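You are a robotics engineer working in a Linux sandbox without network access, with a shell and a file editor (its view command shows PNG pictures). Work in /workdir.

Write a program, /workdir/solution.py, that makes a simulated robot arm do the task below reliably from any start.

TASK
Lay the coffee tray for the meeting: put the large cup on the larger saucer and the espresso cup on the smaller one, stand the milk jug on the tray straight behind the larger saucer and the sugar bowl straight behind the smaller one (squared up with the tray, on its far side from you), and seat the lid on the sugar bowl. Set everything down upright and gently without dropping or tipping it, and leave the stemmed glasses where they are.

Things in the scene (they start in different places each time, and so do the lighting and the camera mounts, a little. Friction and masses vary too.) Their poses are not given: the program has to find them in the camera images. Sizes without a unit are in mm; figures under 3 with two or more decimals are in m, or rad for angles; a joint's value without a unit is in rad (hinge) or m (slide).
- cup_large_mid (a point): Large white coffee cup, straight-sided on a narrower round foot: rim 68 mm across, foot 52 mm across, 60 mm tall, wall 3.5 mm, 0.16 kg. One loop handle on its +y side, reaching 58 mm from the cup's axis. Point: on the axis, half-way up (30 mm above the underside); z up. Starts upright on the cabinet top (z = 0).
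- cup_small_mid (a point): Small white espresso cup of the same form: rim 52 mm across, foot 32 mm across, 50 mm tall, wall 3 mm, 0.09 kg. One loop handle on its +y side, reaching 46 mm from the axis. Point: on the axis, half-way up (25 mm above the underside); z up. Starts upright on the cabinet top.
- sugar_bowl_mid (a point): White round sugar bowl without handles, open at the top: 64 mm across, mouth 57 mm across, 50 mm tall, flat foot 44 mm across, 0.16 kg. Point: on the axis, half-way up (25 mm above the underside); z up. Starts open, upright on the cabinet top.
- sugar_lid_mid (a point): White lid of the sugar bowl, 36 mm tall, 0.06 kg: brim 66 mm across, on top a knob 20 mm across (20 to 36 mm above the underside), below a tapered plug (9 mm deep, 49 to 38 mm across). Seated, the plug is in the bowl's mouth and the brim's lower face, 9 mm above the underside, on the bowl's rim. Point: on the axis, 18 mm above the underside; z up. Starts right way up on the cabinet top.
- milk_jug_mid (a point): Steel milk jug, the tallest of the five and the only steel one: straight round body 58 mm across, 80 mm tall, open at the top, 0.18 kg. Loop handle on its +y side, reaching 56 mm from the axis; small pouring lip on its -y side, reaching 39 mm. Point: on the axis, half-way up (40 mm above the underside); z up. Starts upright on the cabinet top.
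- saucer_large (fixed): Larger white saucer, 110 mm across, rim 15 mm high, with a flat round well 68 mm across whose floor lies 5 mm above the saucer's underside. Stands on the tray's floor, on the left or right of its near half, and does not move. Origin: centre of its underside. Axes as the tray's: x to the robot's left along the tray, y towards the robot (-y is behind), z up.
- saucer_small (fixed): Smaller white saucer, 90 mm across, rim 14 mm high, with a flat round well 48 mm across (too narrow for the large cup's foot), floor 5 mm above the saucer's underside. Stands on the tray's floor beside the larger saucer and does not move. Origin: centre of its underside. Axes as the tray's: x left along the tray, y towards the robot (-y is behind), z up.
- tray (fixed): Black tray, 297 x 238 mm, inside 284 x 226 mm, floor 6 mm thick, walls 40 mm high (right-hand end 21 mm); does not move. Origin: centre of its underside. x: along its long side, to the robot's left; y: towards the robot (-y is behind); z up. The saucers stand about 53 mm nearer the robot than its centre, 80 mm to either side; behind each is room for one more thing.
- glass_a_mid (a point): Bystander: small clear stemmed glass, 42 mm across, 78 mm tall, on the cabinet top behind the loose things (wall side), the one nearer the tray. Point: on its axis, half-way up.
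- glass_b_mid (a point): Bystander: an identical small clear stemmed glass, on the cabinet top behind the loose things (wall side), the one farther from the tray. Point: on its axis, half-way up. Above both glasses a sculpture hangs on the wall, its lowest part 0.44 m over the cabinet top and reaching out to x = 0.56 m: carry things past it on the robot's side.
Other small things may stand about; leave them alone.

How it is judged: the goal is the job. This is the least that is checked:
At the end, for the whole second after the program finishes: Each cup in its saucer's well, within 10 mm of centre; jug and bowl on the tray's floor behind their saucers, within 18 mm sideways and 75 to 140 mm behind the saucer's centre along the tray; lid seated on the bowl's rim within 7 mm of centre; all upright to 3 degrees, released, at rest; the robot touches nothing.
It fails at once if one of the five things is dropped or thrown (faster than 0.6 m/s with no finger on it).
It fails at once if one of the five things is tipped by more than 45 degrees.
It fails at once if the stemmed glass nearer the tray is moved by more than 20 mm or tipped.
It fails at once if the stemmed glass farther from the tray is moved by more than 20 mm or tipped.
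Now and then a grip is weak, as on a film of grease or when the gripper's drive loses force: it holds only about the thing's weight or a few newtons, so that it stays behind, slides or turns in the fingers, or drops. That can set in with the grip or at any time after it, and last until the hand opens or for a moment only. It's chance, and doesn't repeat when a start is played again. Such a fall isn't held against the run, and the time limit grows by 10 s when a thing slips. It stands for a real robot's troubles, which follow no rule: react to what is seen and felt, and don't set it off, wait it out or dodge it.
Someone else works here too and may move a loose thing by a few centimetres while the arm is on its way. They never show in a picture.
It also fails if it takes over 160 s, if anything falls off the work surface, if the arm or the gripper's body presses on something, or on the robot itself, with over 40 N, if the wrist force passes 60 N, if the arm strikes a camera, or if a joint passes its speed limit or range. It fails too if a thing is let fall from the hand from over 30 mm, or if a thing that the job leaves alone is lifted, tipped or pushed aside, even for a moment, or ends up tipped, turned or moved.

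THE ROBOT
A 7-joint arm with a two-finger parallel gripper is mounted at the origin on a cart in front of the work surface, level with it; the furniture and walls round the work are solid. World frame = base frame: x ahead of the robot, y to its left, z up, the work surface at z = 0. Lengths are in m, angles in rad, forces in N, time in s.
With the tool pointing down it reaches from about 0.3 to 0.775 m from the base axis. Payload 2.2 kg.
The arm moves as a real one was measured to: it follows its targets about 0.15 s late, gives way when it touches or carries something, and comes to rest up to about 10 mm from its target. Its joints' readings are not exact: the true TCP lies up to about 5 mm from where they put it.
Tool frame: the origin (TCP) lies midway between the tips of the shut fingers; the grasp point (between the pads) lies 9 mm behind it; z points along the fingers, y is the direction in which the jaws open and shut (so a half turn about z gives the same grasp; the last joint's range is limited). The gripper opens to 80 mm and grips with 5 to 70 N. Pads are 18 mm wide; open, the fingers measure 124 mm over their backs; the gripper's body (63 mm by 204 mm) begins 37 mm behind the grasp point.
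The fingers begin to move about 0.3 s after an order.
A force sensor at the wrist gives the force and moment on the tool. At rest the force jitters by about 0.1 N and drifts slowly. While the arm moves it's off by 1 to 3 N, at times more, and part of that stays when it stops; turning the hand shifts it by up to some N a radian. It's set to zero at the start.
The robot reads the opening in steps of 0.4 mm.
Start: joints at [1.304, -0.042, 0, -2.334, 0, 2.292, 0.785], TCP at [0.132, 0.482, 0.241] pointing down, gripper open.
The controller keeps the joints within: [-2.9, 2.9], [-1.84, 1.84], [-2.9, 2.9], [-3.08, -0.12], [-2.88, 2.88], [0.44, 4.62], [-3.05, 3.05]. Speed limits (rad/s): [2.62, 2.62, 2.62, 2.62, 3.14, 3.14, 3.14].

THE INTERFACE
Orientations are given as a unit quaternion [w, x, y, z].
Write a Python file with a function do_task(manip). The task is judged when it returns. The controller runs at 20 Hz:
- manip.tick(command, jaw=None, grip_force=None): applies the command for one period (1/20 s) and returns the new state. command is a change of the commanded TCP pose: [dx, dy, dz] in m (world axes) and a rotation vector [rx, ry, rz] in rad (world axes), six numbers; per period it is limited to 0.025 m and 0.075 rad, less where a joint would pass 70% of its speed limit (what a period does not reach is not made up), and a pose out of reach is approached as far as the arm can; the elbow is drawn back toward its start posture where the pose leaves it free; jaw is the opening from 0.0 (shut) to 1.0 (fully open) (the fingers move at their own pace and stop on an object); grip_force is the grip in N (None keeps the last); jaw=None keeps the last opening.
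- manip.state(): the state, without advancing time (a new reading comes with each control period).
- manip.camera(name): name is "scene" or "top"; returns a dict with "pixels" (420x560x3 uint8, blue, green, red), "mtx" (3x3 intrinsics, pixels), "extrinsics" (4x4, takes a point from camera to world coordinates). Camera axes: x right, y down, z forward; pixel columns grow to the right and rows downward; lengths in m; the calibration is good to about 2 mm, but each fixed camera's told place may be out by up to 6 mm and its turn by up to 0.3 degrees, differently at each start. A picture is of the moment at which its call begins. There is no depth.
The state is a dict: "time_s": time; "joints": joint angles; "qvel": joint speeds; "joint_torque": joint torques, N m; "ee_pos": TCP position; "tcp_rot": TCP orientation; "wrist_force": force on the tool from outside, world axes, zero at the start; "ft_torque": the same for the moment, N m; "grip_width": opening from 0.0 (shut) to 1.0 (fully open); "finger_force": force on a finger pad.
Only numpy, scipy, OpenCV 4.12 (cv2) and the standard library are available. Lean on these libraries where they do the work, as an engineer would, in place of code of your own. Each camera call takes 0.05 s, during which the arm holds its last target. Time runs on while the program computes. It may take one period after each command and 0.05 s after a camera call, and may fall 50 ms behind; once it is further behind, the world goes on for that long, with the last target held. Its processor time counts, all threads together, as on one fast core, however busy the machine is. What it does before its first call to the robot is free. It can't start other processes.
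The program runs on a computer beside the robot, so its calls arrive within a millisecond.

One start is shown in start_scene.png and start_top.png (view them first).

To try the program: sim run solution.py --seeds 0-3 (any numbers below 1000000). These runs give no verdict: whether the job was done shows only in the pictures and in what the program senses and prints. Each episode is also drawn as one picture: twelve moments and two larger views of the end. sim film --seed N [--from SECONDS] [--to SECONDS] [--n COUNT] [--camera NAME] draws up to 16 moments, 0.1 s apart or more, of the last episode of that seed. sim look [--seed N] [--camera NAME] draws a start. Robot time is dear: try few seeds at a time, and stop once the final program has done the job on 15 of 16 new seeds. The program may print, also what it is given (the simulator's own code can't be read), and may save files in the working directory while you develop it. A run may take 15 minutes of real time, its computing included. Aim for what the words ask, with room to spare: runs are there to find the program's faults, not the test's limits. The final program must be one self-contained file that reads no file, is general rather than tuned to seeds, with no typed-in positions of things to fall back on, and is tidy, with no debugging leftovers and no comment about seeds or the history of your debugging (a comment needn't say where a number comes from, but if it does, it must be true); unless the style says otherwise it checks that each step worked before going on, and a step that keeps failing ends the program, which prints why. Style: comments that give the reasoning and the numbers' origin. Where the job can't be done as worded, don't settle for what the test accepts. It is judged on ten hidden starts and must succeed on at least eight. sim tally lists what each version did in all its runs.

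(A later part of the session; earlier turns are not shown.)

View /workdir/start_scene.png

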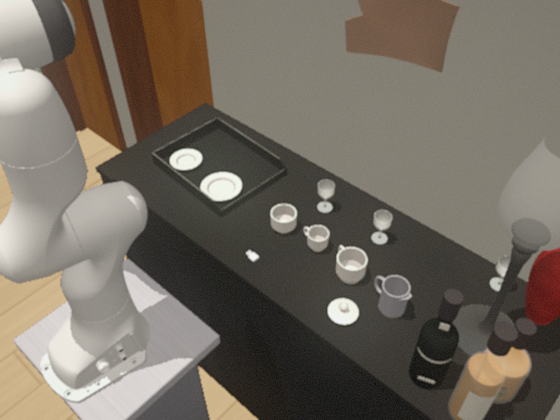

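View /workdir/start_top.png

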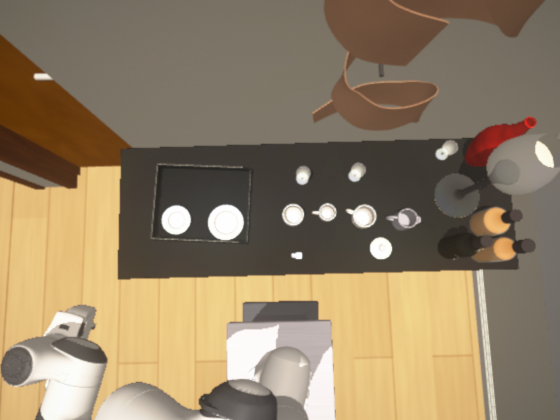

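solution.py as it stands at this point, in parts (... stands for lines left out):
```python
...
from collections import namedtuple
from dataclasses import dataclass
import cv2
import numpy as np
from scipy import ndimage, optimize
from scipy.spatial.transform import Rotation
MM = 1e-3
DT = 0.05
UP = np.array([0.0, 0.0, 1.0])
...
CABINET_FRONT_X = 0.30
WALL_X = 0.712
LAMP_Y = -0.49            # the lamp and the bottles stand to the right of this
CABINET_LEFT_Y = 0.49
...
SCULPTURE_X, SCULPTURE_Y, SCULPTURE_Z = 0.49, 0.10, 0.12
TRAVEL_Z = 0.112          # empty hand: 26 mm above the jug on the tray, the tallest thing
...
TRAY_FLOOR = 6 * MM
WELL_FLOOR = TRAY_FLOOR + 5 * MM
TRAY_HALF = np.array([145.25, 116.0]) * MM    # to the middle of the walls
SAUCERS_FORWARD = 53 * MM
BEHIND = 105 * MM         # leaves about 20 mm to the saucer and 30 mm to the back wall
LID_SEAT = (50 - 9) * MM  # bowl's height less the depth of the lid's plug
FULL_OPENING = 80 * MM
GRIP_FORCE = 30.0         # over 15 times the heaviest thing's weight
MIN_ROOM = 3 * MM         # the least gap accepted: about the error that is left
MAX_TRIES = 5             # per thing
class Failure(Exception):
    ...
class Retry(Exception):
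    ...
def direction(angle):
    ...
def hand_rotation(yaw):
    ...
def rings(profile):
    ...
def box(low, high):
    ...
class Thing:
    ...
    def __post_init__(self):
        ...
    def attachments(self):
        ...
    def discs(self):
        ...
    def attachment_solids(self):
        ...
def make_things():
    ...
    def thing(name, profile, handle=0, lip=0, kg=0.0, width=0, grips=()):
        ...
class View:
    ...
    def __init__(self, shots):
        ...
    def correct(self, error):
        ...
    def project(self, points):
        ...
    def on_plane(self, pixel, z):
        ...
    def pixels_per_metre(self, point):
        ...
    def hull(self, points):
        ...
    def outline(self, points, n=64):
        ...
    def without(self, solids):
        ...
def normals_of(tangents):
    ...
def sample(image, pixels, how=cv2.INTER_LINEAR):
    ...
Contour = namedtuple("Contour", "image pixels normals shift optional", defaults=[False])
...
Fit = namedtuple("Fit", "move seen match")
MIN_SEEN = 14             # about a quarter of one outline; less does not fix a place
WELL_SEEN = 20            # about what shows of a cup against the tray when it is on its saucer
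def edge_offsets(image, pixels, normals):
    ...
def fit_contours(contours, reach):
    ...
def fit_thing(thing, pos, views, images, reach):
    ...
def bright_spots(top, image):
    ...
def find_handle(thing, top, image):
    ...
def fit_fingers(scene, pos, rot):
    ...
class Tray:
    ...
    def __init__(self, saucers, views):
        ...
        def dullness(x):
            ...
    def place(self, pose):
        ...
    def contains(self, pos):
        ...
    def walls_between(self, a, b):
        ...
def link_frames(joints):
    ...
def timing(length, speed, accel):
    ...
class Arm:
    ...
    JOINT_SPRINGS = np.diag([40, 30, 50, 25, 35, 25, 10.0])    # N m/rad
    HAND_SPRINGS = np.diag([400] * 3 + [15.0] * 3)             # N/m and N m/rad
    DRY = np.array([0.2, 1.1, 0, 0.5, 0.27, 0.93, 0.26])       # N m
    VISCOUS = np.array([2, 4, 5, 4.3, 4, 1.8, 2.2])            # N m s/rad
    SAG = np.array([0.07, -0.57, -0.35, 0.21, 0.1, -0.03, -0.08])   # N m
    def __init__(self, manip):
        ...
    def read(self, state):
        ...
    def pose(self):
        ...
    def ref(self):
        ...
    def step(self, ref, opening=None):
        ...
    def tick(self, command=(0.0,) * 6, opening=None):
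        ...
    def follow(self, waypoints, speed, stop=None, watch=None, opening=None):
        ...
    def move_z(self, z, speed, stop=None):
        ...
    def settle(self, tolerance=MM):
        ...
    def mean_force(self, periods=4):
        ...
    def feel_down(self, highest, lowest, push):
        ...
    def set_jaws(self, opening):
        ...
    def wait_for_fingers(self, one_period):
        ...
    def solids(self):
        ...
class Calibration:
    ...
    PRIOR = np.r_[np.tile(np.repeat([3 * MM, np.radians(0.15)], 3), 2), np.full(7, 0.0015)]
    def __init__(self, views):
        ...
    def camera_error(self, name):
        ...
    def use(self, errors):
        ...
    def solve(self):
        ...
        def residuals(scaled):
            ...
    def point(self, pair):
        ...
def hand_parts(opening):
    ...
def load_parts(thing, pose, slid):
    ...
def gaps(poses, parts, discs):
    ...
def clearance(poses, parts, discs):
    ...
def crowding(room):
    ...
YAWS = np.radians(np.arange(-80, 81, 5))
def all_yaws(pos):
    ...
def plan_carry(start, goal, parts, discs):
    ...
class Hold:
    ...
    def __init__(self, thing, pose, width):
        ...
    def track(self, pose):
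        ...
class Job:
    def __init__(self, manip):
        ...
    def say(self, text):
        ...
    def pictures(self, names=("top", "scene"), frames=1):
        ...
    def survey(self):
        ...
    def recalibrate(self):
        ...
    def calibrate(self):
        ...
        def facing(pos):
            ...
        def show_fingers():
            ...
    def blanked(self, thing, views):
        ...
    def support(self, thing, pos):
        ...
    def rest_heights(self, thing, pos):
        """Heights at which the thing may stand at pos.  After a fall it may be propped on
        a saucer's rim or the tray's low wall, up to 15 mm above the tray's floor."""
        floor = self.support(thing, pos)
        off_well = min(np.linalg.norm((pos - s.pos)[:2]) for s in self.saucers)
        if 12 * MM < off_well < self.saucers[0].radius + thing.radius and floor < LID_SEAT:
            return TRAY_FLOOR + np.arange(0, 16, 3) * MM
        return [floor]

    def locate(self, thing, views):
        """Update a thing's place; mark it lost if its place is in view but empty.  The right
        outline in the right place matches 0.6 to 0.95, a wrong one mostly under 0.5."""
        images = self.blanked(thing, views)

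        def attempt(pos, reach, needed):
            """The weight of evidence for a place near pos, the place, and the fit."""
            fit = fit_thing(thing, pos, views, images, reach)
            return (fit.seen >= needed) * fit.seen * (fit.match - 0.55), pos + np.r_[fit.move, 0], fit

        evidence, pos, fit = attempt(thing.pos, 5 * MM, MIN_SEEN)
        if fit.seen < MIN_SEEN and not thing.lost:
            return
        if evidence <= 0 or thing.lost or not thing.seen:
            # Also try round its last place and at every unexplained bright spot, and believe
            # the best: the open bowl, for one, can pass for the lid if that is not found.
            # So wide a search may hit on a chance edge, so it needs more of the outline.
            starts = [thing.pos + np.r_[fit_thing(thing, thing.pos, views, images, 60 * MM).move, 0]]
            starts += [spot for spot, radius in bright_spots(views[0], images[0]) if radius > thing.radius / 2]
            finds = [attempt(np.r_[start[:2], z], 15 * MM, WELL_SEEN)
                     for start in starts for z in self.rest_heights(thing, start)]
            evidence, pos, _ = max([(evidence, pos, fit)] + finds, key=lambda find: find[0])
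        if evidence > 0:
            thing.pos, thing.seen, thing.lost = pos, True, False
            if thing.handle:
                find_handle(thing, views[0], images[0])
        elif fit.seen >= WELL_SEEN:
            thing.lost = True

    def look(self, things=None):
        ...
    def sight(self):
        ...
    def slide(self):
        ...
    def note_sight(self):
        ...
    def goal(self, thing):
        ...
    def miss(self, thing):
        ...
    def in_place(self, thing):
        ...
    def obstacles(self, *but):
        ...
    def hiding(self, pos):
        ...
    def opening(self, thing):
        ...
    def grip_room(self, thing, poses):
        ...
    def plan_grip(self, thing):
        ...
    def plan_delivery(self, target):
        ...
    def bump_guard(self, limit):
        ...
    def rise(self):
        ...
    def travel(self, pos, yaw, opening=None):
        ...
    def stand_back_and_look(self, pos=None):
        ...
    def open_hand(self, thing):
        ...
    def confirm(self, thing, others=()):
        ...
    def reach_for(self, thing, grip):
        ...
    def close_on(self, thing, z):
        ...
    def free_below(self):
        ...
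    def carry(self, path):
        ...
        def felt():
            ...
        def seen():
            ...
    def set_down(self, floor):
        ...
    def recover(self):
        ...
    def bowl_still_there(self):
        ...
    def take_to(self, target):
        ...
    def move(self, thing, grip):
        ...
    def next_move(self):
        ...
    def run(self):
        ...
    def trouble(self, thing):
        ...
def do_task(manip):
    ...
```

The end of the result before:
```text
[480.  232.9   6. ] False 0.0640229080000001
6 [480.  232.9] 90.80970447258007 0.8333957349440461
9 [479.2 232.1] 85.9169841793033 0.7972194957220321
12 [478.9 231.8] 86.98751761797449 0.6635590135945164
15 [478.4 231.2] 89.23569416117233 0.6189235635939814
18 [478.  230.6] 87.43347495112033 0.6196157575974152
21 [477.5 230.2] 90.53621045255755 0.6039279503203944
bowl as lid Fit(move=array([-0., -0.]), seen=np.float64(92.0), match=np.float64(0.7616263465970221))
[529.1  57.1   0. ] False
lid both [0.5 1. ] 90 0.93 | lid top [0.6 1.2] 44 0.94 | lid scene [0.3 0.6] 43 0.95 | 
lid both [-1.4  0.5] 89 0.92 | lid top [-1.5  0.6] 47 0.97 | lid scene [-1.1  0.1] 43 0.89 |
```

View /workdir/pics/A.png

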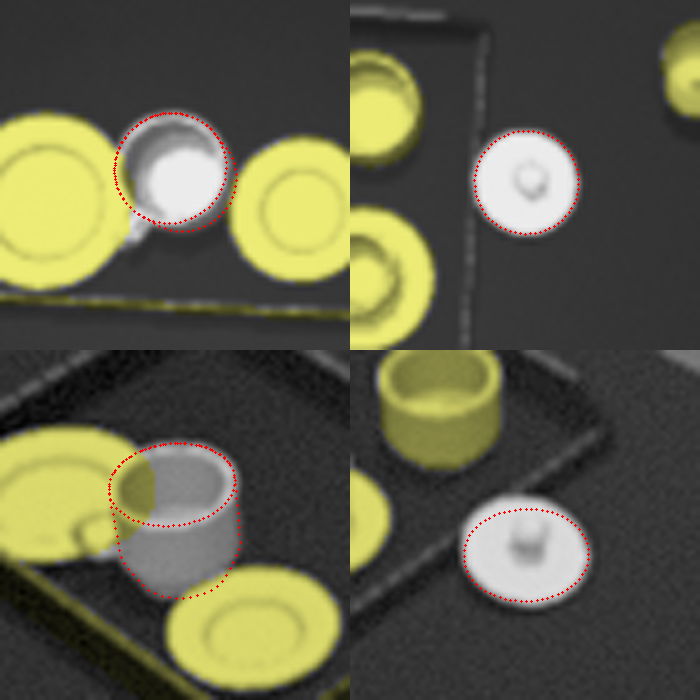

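```bash
cd /workdir; python3 - <<'E'
s=open('solution.py').read()
def rep(a,b):
    global s
    assert s.count(a)==1,a
    s=s.replace(a,b)
s=''.join(l for l in s.splitlines(True) if 'DBG' not in l and 'self.dbg' not in l)
rep("""may be propped on
        a saucer's rim or the tray's low wall, up to 15 mm above the tray's floor.""","""may be propped on
        a saucer, up to 15 mm above the tray's floor.""")
rep('''            return (fit.seen >= needed) * fit.seen * (fit.match - 0.55), pos + np.r_[fit.move, 0], fit
''','''            # The open bowl matches a lid on it to about 0.75, the lid itself to 0.9.
            bar = 0.82 if pos[2] > LID_SEAT else 0.55
            return (fit.seen >= needed) * fit.seen * (fit.match - bar), pos + np.r_[fit.move, 0], fit
''')
rep('''            # Also try round its last place and at every unexplained bright spot, and believe
            # the best: the open bowl, for one, can pass for the lid if that is not found.
            # So wide a search may hit on a chance edge, so it needs more of the outline.
''','''            # Also try round its last place and at every unexplained bright spot.  So wide a
            # search may hit on a chance edge, so its finds need more of the outline.
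''')
open('solution.py','w').write(s)
E
sed -n '/^class Arm/,$p' solution.py | head -c 29000
```

```bash
cd /workdir; sed -n '/    # ---- doing/,$p' solution.py; awk 'length>110' solution.py | wc -l
```

```text
class Arm:
    """Makes the true TCP follow a reference, two periods late, to about 2 mm.

    Left to itself the arm is thrown sideways by up to 10 mm whenever a joint turns round:
    it is pulled towards its target by soft springs, against friction in the joints.  So
    the target is led by as much as the springs need to overcome that friction.  The
    figures come from a regression on recorded moves; a regression cannot tell joints 1
    and 3 apart well, as their axes almost coincide."""

    JOINT_SPRINGS = np.diag([40, 30, 50, 25, 35, 25, 10.0])    # N m/rad
    HAND_SPRINGS = np.diag([400] * 3 + [15.0] * 3)             # N/m and N m/rad
    DRY = np.array([0.2, 1.1, 0, 0.5, 0.27, 0.93, 0.26])       # N m
    VISCOUS = np.array([2, 4, 5, 4.3, 4, 1.8, 2.2])            # N m s/rad
    SAG = np.array([0.07, -0.57, -0.35, 0.21, 0.1, -0.03, -0.08])   # N m

    def __init__(self, manip):
        self.manip = manip
        self.joint_error = np.zeros(7)
        self.friction = np.zeros(7)
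        self.read(manip.state())
        self.commanded = self.pos.copy(), self.rot
        self.refs = [self.pose()] * 3

    def read(self, state):
        self.state = state
        self.frames = link_frames(state["joints"])
        axes, origins = self.frames[:, :3, 2], self.frames[:, :3, 3]
        self.jacobian = np.vstack([np.cross(axes, state["ee_pos"] - origins).T, axes.T])
        error = self.jacobian @ self.joint_error
        self.pos = state["ee_pos"] + error[:3]
        self.rot = Rotation.from_rotvec(error[3:]) * Rotation.from_quat(np.roll(state["tcp_rot"], -1))
        self.force = np.asarray(state["wrist_force"])
        self.width = state["grip_width"] * FULL_OPENING
        self.squeeze = state["finger_force"]

    def pose(self):
        jaws = self.rot.apply([0, 1, 0])
        return np.r_[self.pos, np.arctan2(jaws[1], jaws[0])]

    @property
    def ref(self):
        return self.refs[-1]

    def step(self, ref, opening=None):
        to_joints = np.linalg.pinv(self.jacobian)
        due, change = self.refs[0], ref - self.ref
        error = to_joints @ np.r_[due[:3] - self.pos, (hand_rotation(due[3]) * self.rot.inv()).as_rotvec()]
        speed = to_joints @ np.r_[change[:3], 0, 0, change[3]] / DT
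        # The hand's springs act about 0.07 above the TCP.
        at_hand = self.jacobian + np.vstack([np.cross(self.jacobian[3:].T, 0.07 * UP).T, np.zeros((3, 7))])
        springs = self.JOINT_SPRINGS + at_hand.T @ self.HAND_SPRINGS @ at_hand
        # A turning joint meets its full dry friction.  A resting one sticks, and the
        # torque on it is built up until it gives.  Keeping both in one term means that
        # nothing wound up at rest is left to spoil the next move.
        turning = 1 - np.exp(-np.abs(speed) * DT / 0.001)
        self.friction += turning * (self.DRY * np.sign(speed) - self.friction) + 0.12 * springs @ error
        self.friction = np.clip(self.friction, -self.DRY - 1.5, self.DRY + 1.5)
        lead = np.linalg.solve(springs, self.friction + self.VISCOUS * speed + self.SAG)
        offset = self.jacobian @ (lead + 0.2 * error - self.joint_error)
        pos, rot = self.commanded
        command = np.r_[ref[:3] + offset[:3] - pos,
                        (Rotation.from_rotvec(offset[3:]) * hand_rotation(ref[3]) * rot.inv()).as_rotvec()]
        # Stay inside the controller's limits per period, so that no part is dropped.
        command /= max(1, np.linalg.norm(command[:3]) / 0.024, np.linalg.norm(command[3:]) / 0.07)
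        self.commanded = pos + command[:3], Rotation.from_rotvec(command[3:]) * rot
        self.refs = self.refs[1:] + [ref]
        self.tick(command, opening)

    def tick(self, command=(0.0,) * 6, opening=None):
        """One period; by default the target is held, as is right while in contact."""
        jaw = None if opening is None else opening / FULL_OPENING
        self.read(self.manip.tick(command, jaw=jaw, grip_force=GRIP_FORCE))

    def follow(self, waypoints, speed, stop=None, watch=None, opening=None):
        """Move through the waypoints; False if stop() or watch() cut the move short.
        watch takes a picture, which uses up a period: it gets every fourth."""
        path = np.vstack([self.ref, waypoints])
        # A radian of yaw counts as 0.3 m, which keeps the turn under its limit per period.
        arc = np.r_[0, np.cumsum(np.linalg.norm(np.diff(path, axis=0) * [1, 1, 1, 0.3], axis=1))]
        shares = timing(arc[-1], speed, accel=2 * speed)
        for n, share in enumerate(shares):
            ref = np.array([np.interp(share * arc[-1], arc, column) for column in path.T])
            if watch and n % 4 == 3 and n < len(shares) - 1:
                self.refs = self.refs[1:] + [ref]
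                if watch():
                    return False
            else:
                self.step(ref, opening)
                if stop and stop():
                    return False
        return True

    def move_z(self, z, speed, stop=None):
        return self.follow(np.r_[self.ref[:2], z, self.ref[3]], speed, stop)

    def settle(self, tolerance=MM):
        """Wait, 0.8 s at most, until the TCP rests on its reference."""
        good = 0
        for _ in range(16):
            self.step(self.ref)
            good = good + 1 if np.linalg.norm((self.pos - self.ref[:3]) * [1, 1, 0.5]) < tolerance else 0
            if good >= 3:
                return

    def mean_force(self, periods=4):
        forces = []
        for _ in range(periods):
            self.tick()
            forces.append(self.force)
        return np.mean(forces, axis=0)

    def feel_down(self, highest, lowest, push):
        """Go down until the upward force has risen by push and stays so at rest, expecting
        that between two heights of the TCP.  False if nothing was felt by the lower one."""
        free = self.mean_force()[2]
        speed = 0.0
        while self.pos[2] > lowest and self.ref[2] > lowest - 10 * MM:
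            # Arrive at 10 mm/s: what the arm runs on then adds only a few N.
            speed = min(speed + 0.008, np.clip(2.5 * (self.ref[2] - highest), 0.01, 0.04))
            self.step(self.ref - [0, 0, speed * DT, 0])
            if self.force[2] - free > push:
                if self.mean_force(3)[2] - free > push:
                    return True
                speed = 0.0
        return False

    def set_jaws(self, opening):
        """Work the fingers with the arm held still, and wait until they have stopped."""
        self.wait_for_fingers(lambda: self.tick(opening=opening))

    def wait_for_fingers(self, one_period):
        widths = []
        for n in range(40):
            one_period()
            widths.append(self.width)
            if n >= 10 and np.ptp(widths[-3:]) < 0.5 * MM:   # they start 0.3 to 0.4 s late
                return

    def solids(self):
        """Convex solids that cover the robot, for blanking it out of pictures."""
        half = self.width / 2
        local = [box((-0.022, -0.104, -0.070), (0.022, 0.104, -0.045)),
                 box((-0.033, -0.104, -0.125), (0.033, 0.104, -0.065))]
        local += [np.vstack([box((-0.010, s * half, -0.015), (0.010, s * (half + 0.016), 0.001)),
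                             box((-0.011, s * half, -0.046), (0.011, s * (half + 0.027), -0.035))])
                  for s in (-1, 1)]
        solids = [self.pos + self.rot.apply(points) for points in local]
        ball = rings([(np.cos(a), np.sin(a)) for a in np.radians([-90, -45, 0, 45, 90])])[::4]
        shoulder, elbow, wrist, flange = self.frames[[1, 3, 5, 6], :3, 3]
        across, down = self.frames[5, :3, 2], self.frames[6, :3, 2]
        links = [(shoulder, elbow, 0.12), (elbow, wrist, 0.09), (elbow, wrist - 0.08 * across, 0.07),
                 (wrist + 0.02 * across, flange, 0.06), (flange - 0.05 * down, flange + 0.08 * down, 0.058)]
        return solids + [np.vstack([a + r * ball, b + r * ball]) for a, b, r in links]


# ------------------------------------------------------------------------ calibration

class Calibration:
    """Errors of both cameras' poses and of the joints' zeros that best explain what was
    seen and felt.  The priors are about half the bounds that the task gives; 1.5 mrad in
    each joint makes about 2 mm at the TCP."""

    PRIOR = np.r_[np.tile(np.repeat([3 * MM, np.radians(0.15)], 3), 2), np.full(7, 0.0015)]

    def __init__(self, views):
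        self.views = views
        self.pairs = []       # (pixel from the top, pixel in the scene, height) of one point
        self.fingers = []     # (TCP as read, its Jacobian, pixel in the scene)
        self.touches = []     # (TCP as read, its Jacobian, true height)
        self.errors = np.zeros(len(self.PRIOR))

    def camera_error(self, name):
        return self.errors[:6] if name == "top" else self.errors[6:12]

    def use(self, errors):
        self.errors = errors
        for name, view in zip(("top", "scene"), self.views):
            view.correct(self.camera_error(name))

    def solve(self):
        top, scene = self.views

        def residuals(scaled):
            self.use(scaled * self.PRIOR)
            joints = self.errors[12:]
            return np.hstack(
                [scaled]
                + [(top.on_plane(a, z) - scene.on_plane(b, z))[:2] / MM for a, b, z in self.pairs]
                + [(scene.project(pos + jac @ joints) - pixel) / 0.25 for pos, jac, pixel in self.fingers]
                + [((pos + jac @ joints)[2] - z) / (0.3 * MM) for pos, jac, z in self.touches])

        self.use(self.PRIOR * optimize.least_squares(
            residuals, self.errors / self.PRIOR, loss="soft_l1", f_scale=2.0, max_nfev=8).x)

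    def point(self, pair):
        """Where a point seen by both cameras is."""
        return np.mean([view.on_plane(pixel, pair[2]) for view, pixel in zip(self.views, pair)], axis=0)


# --------------------------------------------------------------------------- planning
# Obstacles are upright discs (x, y, radius, top).  The hand and its load are level boxes
# with rounded corners in the hand's frame (u along the jaws, v across them), each given as
# (centre u, centre v, half u, half v, rounding, underside above the TCP).

def hand_parts(opening):
    """Finger tips, finger roots and the body, which begins 9 + 37 mm above the TCP."""
    return [(0, 0, opening / 2 + 15 * MM, 10 * MM, 0, 0),
            (0, 0, opening / 2 + 26 * MM, 11 * MM, 0, 15 * MM),
            (0, 0, 92 * MM, 21.5 * MM, 10 * MM, 46 * MM)]


def load_parts(thing, pose, slid):
    """The thing in a hand at pose, lower by slid: its body first, then handle and lip."""
    axes = direction(pose[3] + np.array([0, np.pi / 2]))[:, :2]
    underside = thing.pos[2] - slid - pose[2]
    return [(*axes @ (disc[:2] - pose[:2]), 0, 0, disc[2], underside + (15 * MM if i else 0))
            for i, disc in enumerate(thing.discs())]


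def gaps(poses, parts, discs):
    """Horizontal and vertical gaps, each indexed [pose, part, obstacle]."""
    cu, cv, hu, hv, rounding, underside = np.array(parts).T[:, None, :, None]
    x, y, z, yaw = poses.T[:, :, None, None]
    dx, dy = discs[:, 0] - x, discs[:, 1] - y
    u = np.abs(dx * np.cos(yaw) + dy * np.sin(yaw) - cu) - hu
    v = np.abs(dy * np.cos(yaw) - dx * np.sin(yaw) - cv) - hv
    return np.hypot(u.clip(0), v.clip(0)) - rounding - discs[:, 2], z + underside - discs[:, 3]


def clearance(poses, parts, discs):
    """For each pose, the room left by the nearest obstacle, beside or below."""
    return np.maximum(*gaps(poses, parts, discs)).min(axis=(1, 2))


def crowding(room):
    """Cost of little room: none from 14 mm, 1 at 9 mm, 8 at contact."""
    return ((14 * MM - room).clip(0) / (5 * MM)) ** 2


YAWS = np.radians(np.arange(-80, 81, 5))


def all_yaws(pos):
    return np.c_[np.tile(pos, (len(YAWS), 1)), YAWS]


def plan_carry(start, goal, parts, discs):
    """Waypoints from above start to above goal.  Of a family of curves, take the one along
    which the load can hang lowest: should the grip fail, it then has least far to fall."""
    share = np.linspace(0, 1, 41)
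    line = start + share[:, None] * (goal - start)
    aside = np.r_[goal[1] - start[1], start[0] - goal[0], 0, 0]
    aside /= max(np.linalg.norm(aside), 0.3)                 # short moves bend less
    bends = np.array([share * (1 - share) ** 3, share ** 3 * (1 - share)]) * 256 / 27   # peaks of 1
    # Only what stands near the line can matter: 0.1 of bend and 0.11 of hand.
    near = np.linalg.norm(line[:, None, :2] - discs[:, :2], axis=2).min(axis=0) - discs[:, 2] < 0.23
    best_cost, best = np.inf, None
    for early in (0, -0.03, 0.03, -0.06, 0.06, -0.09, 0.09):
        for late in (0, -0.03, 0.03, -0.06, 0.06, -0.09, 0.09):
            path = line + ([early, late] @ bends)[:, None] * aside
            beside, above = gaps(path, parts, discs[near])
            # Pass 13 mm beside things or 12 mm above them.  Nothing can go over the walls
            # of the room, so those are only kept 6 mm away, as at the two ends.
            close = beside < np.where(discs[near, 3] > 1, 6 * MM, 13 * MM)
            floor = path[:, 2] + np.where(close, 12 * MM - above, -np.inf).max(axis=(1, 2))
            floor = np.maximum(floor, path[:, 2] + 14 * MM)
            # Be up 15 mm before an obstacle and climb at 1 in 1.5, for the arm cuts corners.
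            arc = np.r_[0, np.cumsum(np.linalg.norm(np.diff(path[:, :2], axis=0), axis=1))]
            path[:, 2] = (floor - (np.abs(arc[:, None] - arc) - 15 * MM).clip(0) / 1.5).max(axis=1)
            x, y, z = path.T[:3]
            if (z.max() > 0.25 or x.min() < min(CABINET_FRONT_X + 0.06, start[0], goal[0]) - MM
                    or np.any((x > SCULPTURE_X) & (y < SCULPTURE_Y) & (z > SCULPTURE_Z))):
                continue
            cost = (arc[-1] + 0.01) * (np.mean(z - line[:, 2]) + 0.03)
            if cost < best_cost:
                best_cost, best = cost, path
    return best


# ---------------------------------------------------------------------------- the job

class Hold:
    """How a thing sits in the hand."""

    def __init__(self, thing, pose, width):
        self.thing, self.width = thing, width
        self.offset = Rotation.from_euler("z", -pose[3]).apply(thing.pos - pose[:3])
        self.offset[0] = 0.0                  # closing has centred it between the jaws
        self.handle = thing.yaw - pose[3]
        self.last_sight = np.zeros(2)         # where the camera had it at the last grip or stop
        self.slid = 0.0                       # how much lower it may hang than when gripped
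        self.track(pose)

    def track(self, pose):
        self.thing.pos = pose[:3] + Rotation.from_euler("z", pose[3]).apply(self.offset)
        self.thing.yaw = pose[3] + self.handle


class Job:
    def __init__(self, manip):
        self.manip = manip
        self.things = make_things()
        self.loose, self.saucers = self.things[:5], self.things[5:7]
        self.large_cup, self.espresso_cup, self.jug, self.bowl, self.lid = self.loose
        self.arm = Arm(manip)
        self.home = self.arm.pose()
        self.calibration = self.tray = self.hold = None
        self.strangers = []   # discs of other things that stand about

    def say(self, text):
        print(f"{self.arm.state['time_s']:6.1f} s  {text}")

    # ---- seeing

    def pictures(self, names=("top", "scene"), frames=1):
        views = [View([self.manip.camera(name) for _ in range(frames)]) for name in names]
        if self.calibration:
            for name, view in zip(names, views):
                view.correct(self.calibration.camera_error(name))
        return views

    def survey(self):
        """Try every shape on every bright spot, and share the spots out by best match."""
        views = self.pictures(frames=2)
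        spots = bright_spots(views[0], views[0].gray)
        match = np.zeros((len(self.things), len(spots)))
        pairs = {}
        for i, thing in enumerate(self.things):
            base = TRAY_FLOOR if thing in self.saucers else 0.0
            for j, (spot, radius) in enumerate(spots):
                if not 0.4 < radius / thing.radius < 1.6:
                    continue
                pos, pixels = spot + base * UP, []
                # The cameras are not yet reconciled, so each gets a fit of its own.
                for view, reach in zip(views, (15 * MM, 20 * MM)):
                    fit = fit_thing(thing, pos, [view], [view.gray], reach)
                    pos = pos + np.r_[fit.move, 0]
                    pixels.append(view.project(pos + UP * thing.height / 2))
                    match[i, j] += fit.match / 2
                pairs[i, j] = (*pixels, base + thing.height / 2)
        found = dict(zip(*optimize.linear_sum_assignment(match, maximize=True)))
        for i, thing in enumerate(self.things):
            if i not in found or match[i, found[i]] < 0.45:
                raise Failure(f"cannot find the {thing.name}")
        self.calibration = Calibration(views)
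        self.calibration.pairs = [pairs[item] for item in found.items()]
        self.recalibrate()
        # What is left over is kept clear of; its height is unknown, so as of a small cup.
        self.strangers = [[*spot[:2], radius + 10 * MM, 50 * MM] for spot, radius in spots
                          if not self.tray.contains(spot) and all(
                              np.linalg.norm((spot - t.pos)[:2]) > max(t.radius + 15 * MM, t.handle)
                              for t in self.things)]

    def recalibrate(self):
        """Solve the calibration and read the survey's pictures again with it."""
        self.calibration.solve()
        self.arm.joint_error = self.calibration.errors[12:]
        for thing, pair in zip(self.things, self.calibration.pairs):
            thing.pos = self.calibration.point(pair) - UP * thing.height / 2
        top = self.calibration.views[0]
        for thing in self.loose:
            if thing.handle:
                find_handle(thing, top, top.without(t.body + t.pos for t in self.things if t is not thing))
        self.tray = Tray(self.saucers, self.calibration.views)

    def calibrate(self):
        """Touch the tray's floor and show the fingers to the scene camera, there and among
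        the loose things: the errors differ by a few mm from one end to the other."""
        arm, scene = self.arm, self.calibration.views[1]

        def facing(pos):
            return np.r_[pos, np.arctan2(*(pos - scene.origin)[1::-1]) - np.pi / 2]

        def show_fingers():
            pixel = fit_fingers(self.pictures(["scene"], frames=2)[0], arm.pos, arm.rot)
            if pixel is not None:
                self.calibration.fingers.append((arm.state["ee_pos"], arm.jacobian[:3], pixel))
            return pixel is not None

        # 20 mm behind the tray's centre the floor is free and the fingers are in view.
        spot = facing(self.tray.centre + 20 * MM * self.tray.back + TRAVEL_Z * UP)
        arm.follow(spot, 0.3, opening=0.0)
        arm.move_z(TRAY_FLOOR + 25 * MM, 0.12)
        arm.settle(2 * MM)
        seen = show_fingers()
        if not arm.feel_down(TRAY_FLOOR + 5 * MM, TRAY_FLOOR - 8 * MM, push=1.5) or arm.pos[2] > TRAY_FLOOR + 8 * MM:
            raise Failure("did not feel the tray's floor where it should be")
        self.calibration.touches.append((arm.state["ee_pos"], arm.jacobian[:3], TRAY_FLOOR))
        seen |= show_fingers()
        arm.move_z(TRAVEL_Z, 0.15)

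        # Near the far half of the loose things, where the background is darkest.
        far = np.mean(sorted((t.pos for t in self.loose), key=lambda p: p[1])[:3], axis=0)
        offsets = np.arange(-0.08, 0.081, 0.02)
        spots = np.array([[far[0] + a, far[1] + b, TRAVEL_Z] for a in offsets[2:-2] for b in offsets[2:]])
        brightness = sample(cv2.blur(scene.gray, (31, 17)), scene.project(spots)[None])[0]
        for spot in spots[brightness.argsort()[:3]]:
            arm.follow(facing(spot), 0.3)
            arm.settle(2 * MM)
            if show_fingers():
                break
        else:
            seen = False
        if not seen:
            raise Failure("cannot see the fingers")
        self.recalibrate()

    def blanked(self, thing, views):
        """The pictures without whatever may hide the thing or lend it false edges."""
        solids = self.arm.solids()
        for other in self.things:
            if other is thing or other.lost:
                continue
            body = other.body
            if thing is self.lid and other is self.bowl and self.in_place(thing):
                # The lid overhangs the bowl: blank only what lies well inside both.
                body = body * [0.6, 0.6, 0.9]
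            solids += [body + other.pos] + other.attachment_solids()
        return [view.without(solids + self.tray.walls_between(view.origin, thing.pos)) for view in views]

    def support(self, thing, pos):
        """Height of what the thing would stand on at pos."""
        if thing is self.lid and np.linalg.norm((pos - self.bowl.pos)[:2]) < 20 * MM:
            return self.bowl.pos[2] + LID_SEAT
        if any(np.linalg.norm((pos - s.pos)[:2]) < s.radius for s in self.saucers):
            return WELL_FLOOR
        return TRAY_FLOOR if self.tray.contains(pos) else 0.0

    def rest_heights(self, thing, pos):
        """Heights at which the thing may stand at pos.  After a fall it may be propped on
        a saucer, up to 15 mm above the tray's floor."""
        floor = self.support(thing, pos)
        off_well = min(np.linalg.norm((pos - s.pos)[:2]) for s in self.saucers)
        if 12 * MM < off_well < self.saucers[0].radius + thing.radius and floor < LID_SEAT:
            return TRAY_FLOOR + np.arange(0, 16, 3) * MM
        return [floor]

    def locate(self, thing, views):
        """Update a thing's place; mark it lost if its place is in view but empty.  The right
        outline in the right place matches 0.6 to 0.95, a wrong one mostly under 0.5."""
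        images = self.blanked(thing, views)

        def attempt(pos, reach, needed):
            """The weight of evidence for a place near pos, the place, and the fit."""
            fit = fit_thing(thing, pos, views, images, reach)
            # The open bowl matches a lid on it to about 0.75, the lid itself to 0.9.
            bar = 0.82 if pos[2] > LID_SEAT else 0.55
            return (fit.seen >= needed) * fit.seen * (fit.match - bar), pos + np.r_[fit.move, 0], fit

        evidence, pos, fit = attempt(thing.pos, 5 * MM, MIN_SEEN)
        if fit.seen < MIN_SEEN and not thing.lost:
            return
        if evidence <= 0 or thing.lost or not thing.seen:
            # Also try round its last place and at every unexplained bright spot.  So wide a
            # search may hit on a chance edge, so its finds need more of the outline.
            starts = [thing.pos + np.r_[fit_thing(thing, thing.pos, views, images, 60 * MM).move, 0]]
            starts += [spot for spot, radius in bright_spots(views[0], images[0]) if radius > thing.radius / 2]
            finds = [attempt(np.r_[start[:2], z], 15 * MM, WELL_SEEN)
                     for start in starts for z in self.rest_heights(thing, start)]
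            evidence, pos, _ = max([(evidence, pos, fit)] + finds, key=lambda find: find[0])
        if evidence > 0:
            thing.pos, thing.seen, thing.lost = pos, True, False
            if thing.handle:
                find_handle(thing, views[0], images[0])
        elif fit.seen >= WELL_SEEN:
            thing.lost = True

    def look(self, things=None):
        """Bring the places of these things, by default all the loose ones, up to date."""
        views = self.pictures()
        for thing in sorted(things or self.loose, key=lambda t: t is self.bowl):
            if thing is self.bowl and self.in_place(self.lid):
                continue                      # hidden under the lid, which speaks for both
            before = thing.pos
            self.locate(thing, views)
            if (moved := np.linalg.norm(thing.pos - before)) > 5 * MM:
                self.say(f"the {thing.name} is {moved / MM:.0f} mm from where it was")

    def sight(self):
        """How far from its place in the hand the held thing appears to the scene camera,
        as a horizontal vector, or None if it cannot be seen."""
        thing = self.hold.thing
        self.hold.track(self.arm.pose())
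        views = self.pictures(["scene"])
        images = self.blanked(thing, views)
        # A find far from the expected place has to be all the more convincing.
        for reach, needed in ((2.5 * MM, 0.65), (25 * MM, 0.75)):
            fit = fit_thing(thing, thing.pos, views, images, reach)
            if fit.seen >= MIN_SEEN and fit.match > needed:
                return fit.move
        return None

    def slide(self):
        """How far the held thing is seen to have moved in the hand.  The camera looks down
        at about 45 degrees, so a slide shows as a move of about the same length."""
        move = self.sight()
        return 0.0 if move is None else np.linalg.norm(move - self.hold.last_sight)

    def note_sight(self):
        if (move := self.sight()) is not None:
            self.hold.last_sight = move

    # ---- deciding

    def goal(self, thing):
        if thing is self.lid:
            return self.bowl.pos + LID_SEAT * UP
        saucer = self.saucers[0 if thing in (self.large_cup, self.jug) else 1]
        if thing in (self.large_cup, self.espresso_cup):
            return np.r_[saucer.pos[:2], WELL_FLOOR]
        return saucer.pos + BEHIND * self.tray.back

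    def miss(self, thing):
        return np.linalg.norm(thing.pos - self.goal(thing))

    def in_place(self, thing):
        """A cup's foot has 8 mm of play in its well and the lid's plug 4 mm in the bowl;
        the cameras measure either to about 2 mm."""
        return not thing.lost and self.miss(thing) < (5.5 if thing is self.lid else 6.5) * MM

    def obstacles(self, *but):
        big = 1000.0          # a disc this large is a flat wall
        discs = [[WALL_X + big, 0, big, 2.0], [0.5, LAMP_Y - big, big, 2.0]] + self.strangers
        discs += [[x, y, 4 * MM, z] for x, y, z in self.tray.rim]
        for thing in self.things:
            if thing not in but:
                discs += thing.discs()
        return np.array(discs)

    def hiding(self, pos):
        """Cost of each yaw: along the scene camera's line of sight the hand hides its load."""
        sight = pos - self.calibration.views[1].origin
        return np.cos(YAWS - np.arctan2(sight[1], sight[0])) ** 2

    def opening(self, thing):
        return min(FULL_OPENING, thing.grip_width + 24 * MM)

    def grip_room(self, thing, poses):
        discs = np.array([*self.obstacles(thing), *thing.attachments()])
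        return clearance(poses, hand_parts(self.opening(thing)), discs)

    def plan_grip(self, thing):
        """The deepest grip that leaves the hand room here and at the goal, or None."""
        options = []
        for height in thing.grip_heights:
            poses = all_yaws(thing.pos + height * UP)
            room = self.grip_room(thing, poses)
            room_at_goal = clearance(all_yaws(self.goal(thing) + height * UP),
                                     hand_parts(self.opening(thing)), self.obstacles(thing)).max()
            cost = (crowding(room) + crowding(room_at_goal) + 1.5 * self.hiding(thing.pos) + 0.3 * YAWS ** 2
                    + (height - thing.grip_heights[0]) / (10 * MM)
                    + 3 * np.exp(-((YAWS - thing.failed_yaw) / 0.5) ** 2))
            options.append((cost.min(), room[cost.argmin()], poses[cost.argmin()]))
        _, room, pose = min(options, key=lambda option: option[0])
        return pose if room > MIN_ROOM else None

    def plan_delivery(self, target):
        """Waypoints that end with the held thing above target, or None."""
        hold, thing, start = self.hold, self.hold.thing, self.arm.ref.copy()
        hold.track(start)
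        load = load_parts(thing, start, hold.slid)
        start[2] = self.support(thing, thing.pos) - hold.offset[2] + hold.slid
        poses = all_yaws(target - hold.offset[2] * UP)
        poses[:, :3] -= hold.offset[1] * direction(YAWS + np.pi / 2)   # it may sit off the pads' middle
        room = clearance(poses, hand_parts(self.opening(thing)) + load[1:], self.obstacles(thing, *self.saucers))
        cost = crowding(room) + self.hiding(target) + 0.2 * (YAWS - start[3]) ** 2
        for i in cost.argsort()[:3]:
            path = plan_carry(start, poses[i] + [0, 0, hold.slid, 0], hand_parts(hold.width) + load,
                              self.obstacles(thing))
            if room[i] > MIN_ROOM and path is not None:
                return path
        return None

    # ---- doing

    def bump_guard(self, limit):
        free = self.arm.force
        return lambda: np.linalg.norm(self.arm.force - free) > limit

    def rise(s
```

```text
    # ---- doing

    def bump_guard(self, limit):
        free = self.arm.force
        return lambda: np.linalg.norm(self.arm.force - free) > limit

    def rise(self):
        if self.arm.ref[2] < TRAVEL_Z - MM:
            self.arm.move_z(TRAVEL_Z, 0.1)

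    def travel(self, pos, yaw, opening=None):
        """Move the empty hand, above everything on the cabinet."""
        self.rise()
        self.arm.follow(np.r_[pos[:2], TRAVEL_Z, yaw], 0.33, opening=opening)

    def stand_back_and_look(self, pos=None):
        """Take the arm out of both cameras' way: a little to the left of pos if that is on
        the open cabinet top, or else to where it started, from where all is in view."""
        if pos is not None and pos[1] < self.tray.centre[1] - TRAY_HALF[0] - 0.05:
            self.travel([0.42, pos[1] + 0.26], -0.5)
        else:
            self.rise()
            self.arm.follow(np.r_[self.home[:3], 0.0], 0.33)
        self.arm.settle(5 * MM)
        self.look()

    def open_hand(self, thing):
        self.arm.set_jaws(self.opening(thing))
        if self.arm.width < self.opening(thing) - 3 * MM:
            # They may be spread inside a vessel, which would then come along.
            self.arm.set_jaws(self.arm.width / 2)
            raise Retry("the fingers would not open")

    def confirm(self, thing, others=()):
        """Look again: someone may move things while the hand is on its way."""
        planned = thing.pos
        self.look([thing, *others])
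        if thing.lost or np.linalg.norm(thing.pos - planned) > 4 * MM:
            raise Retry("it is no longer where it was")
        thing.pos = planned                   # better than a view with the hand in the way

    def reach_for(self, thing, grip):
        """Bring the open hand to just above the thing."""
        arm = self.arm
        self.travel(grip, grip[3], self.opening(thing))
        arm.settle(4 * MM)
        if arm.width < self.opening(thing) - 3 * MM:
            self.open_hand(thing)
        # Stop 10 mm above the thing for a last look and to let the arm come true.
        if not arm.move_z(thing.pos[2] + thing.height + 10 * MM, 0.1, stop=self.bump_guard(6.0)):
            raise Retry("the hand bumped into something")
        arm.settle()
        self.confirm(thing, [t for t in self.loose if t is not thing])
        if self.grip_room(thing, grip[None])[0] < MIN_ROOM / 2:
            raise Retry("something has come too near it")
        if thing is self.lid and not self.in_place(self.bowl):
            raise Retry("the bowl is not in its place")

    def close_on(self, thing, z):
        """Lower the open fingers round the thing, to height z, and grip."""
        arm = self.arm
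        if not arm.move_z(z, 0.045, stop=self.bump_guard(4.0)):
            thing.failed_yaw = arm.ref[3]
            raise Retry("the hand bumped into something")
        arm.settle(1.5 * MM)
        self.confirm(thing)
        arm.set_jaws(0.0)
        # Good grips read up to 2.5 mm less than the thing's width.
        if not -5 * MM < (excess := arm.width - thing.grip_width) < 3 * MM:
            thing.failed_yaw = arm.ref[3]
            self.open_hand(thing)
            raise Retry(f"the grip is {excess / MM:+.0f} mm off its width")
        self.hold = Hold(thing, arm.pose(), arm.width)
        self.note_sight()

    def free_below(self):
        """Could the held thing be stood right here, with room to open the hand?"""
        thing, pose = self.hold.thing, self.arm.ref.copy()
        self.hold.track(pose)
        parts = load_parts(thing, pose, 0.0) + hand_parts(self.opening(thing))
        pose[2] = self.support(thing, thing.pos) - self.hold.offset[2]
        return clearance(pose[None], parts, self.obstacles(thing))[0] > 2 * MIN_ROOM

    def carry(self, path):
        """Follow the path; False at the first sign of a failing grip or of a knock."""
        arm, bumped = self.arm, self.bump_guard(7.0)

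        def felt():
            # Stopping over other things would only add to the risk of a weak squeeze.
            return (arm.width < self.hold.width - 3 * MM or arm.squeeze < 0.5 or bumped()
                    or (arm.squeeze < 0.7 * GRIP_FORCE and self.free_below()))

        def seen():
            return self.slide() > 5 * MM      # firm grips read up to 3 mm

        # A thing that stays behind shows by the end of the lift, before it can be dragged.
        if not arm.move_z(path[0, 2], 0.06, stop=felt):
            return False
        arm.settle(3 * MM)
        if seen() or not arm.follow(path[1:], 0.17, stop=felt, watch=seen):
            return False
        arm.settle()
        return arm.width > self.hold.width / 2

    def set_down(self, floor):
        """Lower the thing onto a surface at height floor and open the hand.  False, and still
        holding it, if it meets something higher up than a slide in the fingers explains."""
        arm, hold, thing = self.arm, self.hold, self.hold.thing
        z = floor - hold.offset[2]
        # If nothing is felt, a weak grip has let it ride up the fingers: it stands all the same.
        felt = arm.feel_down(z + hold.slid + 2 * MM, z - 3 * MM, push=thing.weight + 1.0)
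        if felt and arm.pos[2] - z > thing.height + hold.offset[2]:
            return False
        hold.track(arm.pose())
        thing.pos[2], thing.seen = floor, False
        self.open_hand(thing)
        return True

    def recover(self):
        """After an interrupted carry.  Returns only with the thing in the hand."""
        arm, hold, thing = self.arm, self.hold, self.hold.thing
        arm.wait_for_fingers(lambda: arm.step(arm.ref))
        slide = self.slide()
        floor = self.support(thing, thing.pos)
        if arm.width < hold.width / 2:
            if arm.width > 2 * MM:
                # They have caught its rim or handle: see that it stands, and barely open.
                arm.feel_down(arm.pos[2] - 10 * MM, floor - hold.offset[2], push=thing.weight + 1.0)
                arm.set_jaws(arm.width + 10 * MM)
            thing.pos[2], thing.lost = floor, True
            raise Retry("it slipped out of the fingers")
        hold.slid += max(slide, 3 * MM)
        # A grip that has given once is not to be trusted: if there is a free surface
        # below, grip afresh.  If not, the thing has to go on, higher by its slide.
        if self.free_below() and self.set_down(floor):
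            self.say(f"{thing.name}: the grip gave; gripping afresh")
            self.confirm(thing)
            self.close_on(thing, floor - hold.offset[2])
        else:
            self.say(f"{thing.name}: the grip gave or it touched something; going on")
            hold.width = arm.width
            self.note_sight()

    def bowl_still_there(self):
        """With the hand over it the view is too poor to improve on the bowl's place, but
        good enough to tell whether it has been moved."""
        planned = self.bowl.pos
        self.hold.track(self.arm.pose())
        self.locate(self.bowl, self.pictures())
        if np.linalg.norm(self.bowl.pos - planned) > 6 * MM:
            return False
        self.bowl.pos, self.bowl.lost = planned, False
        return True

    def take_to(self, target):
        """Stand the held thing at target.  False, and still holding it, if that cannot be."""
        for _ in range(MAX_TRIES):
            path = self.plan_delivery(target)
            if path is None:
                return False
            if self.carry(path):
                onto_bowl = target[2] > LID_SEAT
                return (not onto_bowl or self.bowl_still_there()) and self.set_down(target[2])
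            self.recover()
        return False

    def move(self, thing, grip):
        self.reach_for(thing, grip)
        self.close_on(thing, grip[2])
        origin = thing.pos
        if not self.take_to(self.goal(thing)):
            if not self.take_to(origin):
                raise Failure(f"cannot put the {thing.name} down")
            raise Retry("its place could not be reached, so it was put back")
        self.rise()
        self.say(f"set down the {thing.name}")

    def next_move(self):
        """The next thing and its grip, or None.  Nearest the tray first, which clears the
        way for the others; the lid last."""
        for thing in sorted(self.loose, key=lambda t: (t is self.lid, -t.pos[1])):
            if thing.lost or self.in_place(thing) or thing.tries >= MAX_TRIES:
                continue
            if thing is self.lid and not self.in_place(self.bowl):
                continue
            if (grip := self.plan_grip(thing)) is not None:
                return thing, grip
        return None

    def run(self):
        self.survey()
        self.calibrate()
        retried = None
        while True:
            step = self.next_move()
            if step is None or (step[0].tries and step[0] is not retried):
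                # Whether all is done, or something set down has to be put right, is only
                # decided with the arm out of the way.
                self.stand_back_and_look()
                if (step := self.next_move()) is None:
                    break
            thing, grip = step
            thing.tries += 1
            try:
                self.move(thing, grip)
                retried = None
                if waiting := [t for t in self.loose if not self.in_place(t)]:
                    self.look(waiting)
            except Retry as why:
                self.say(f"{thing.name}: {why}")
                self.stand_back_and_look(thing.pos)
                retried = thing
        if left := [t for t in self.loose if not self.in_place(t)]:
            raise Failure("; ".join(f"the {t.name} {self.trouble(t)}" for t in left))
        self.say("the tray is laid; off centre: " + ", ".join(
            f"{t.name} {self.miss(t) / MM:.1f} mm" + ("" if t.seen else " (by feel only)") for t in self.loose))

    def trouble(self, thing):
        if thing.lost:
            return "is not to be seen standing upright"
        if thing.tries >= MAX_TRIES:
            return f"is not in place after {MAX_TRIES} tries"
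        if thing is self.lid and not self.in_place(self.bowl):
            return "has no bowl to go on"
        return "leaves no room for the hand"


def do_task(manip):
    job = Job(manip)
    try:
        job.run()
    except Failure as why:
        job.say(f"giving up: {why}")
6
```

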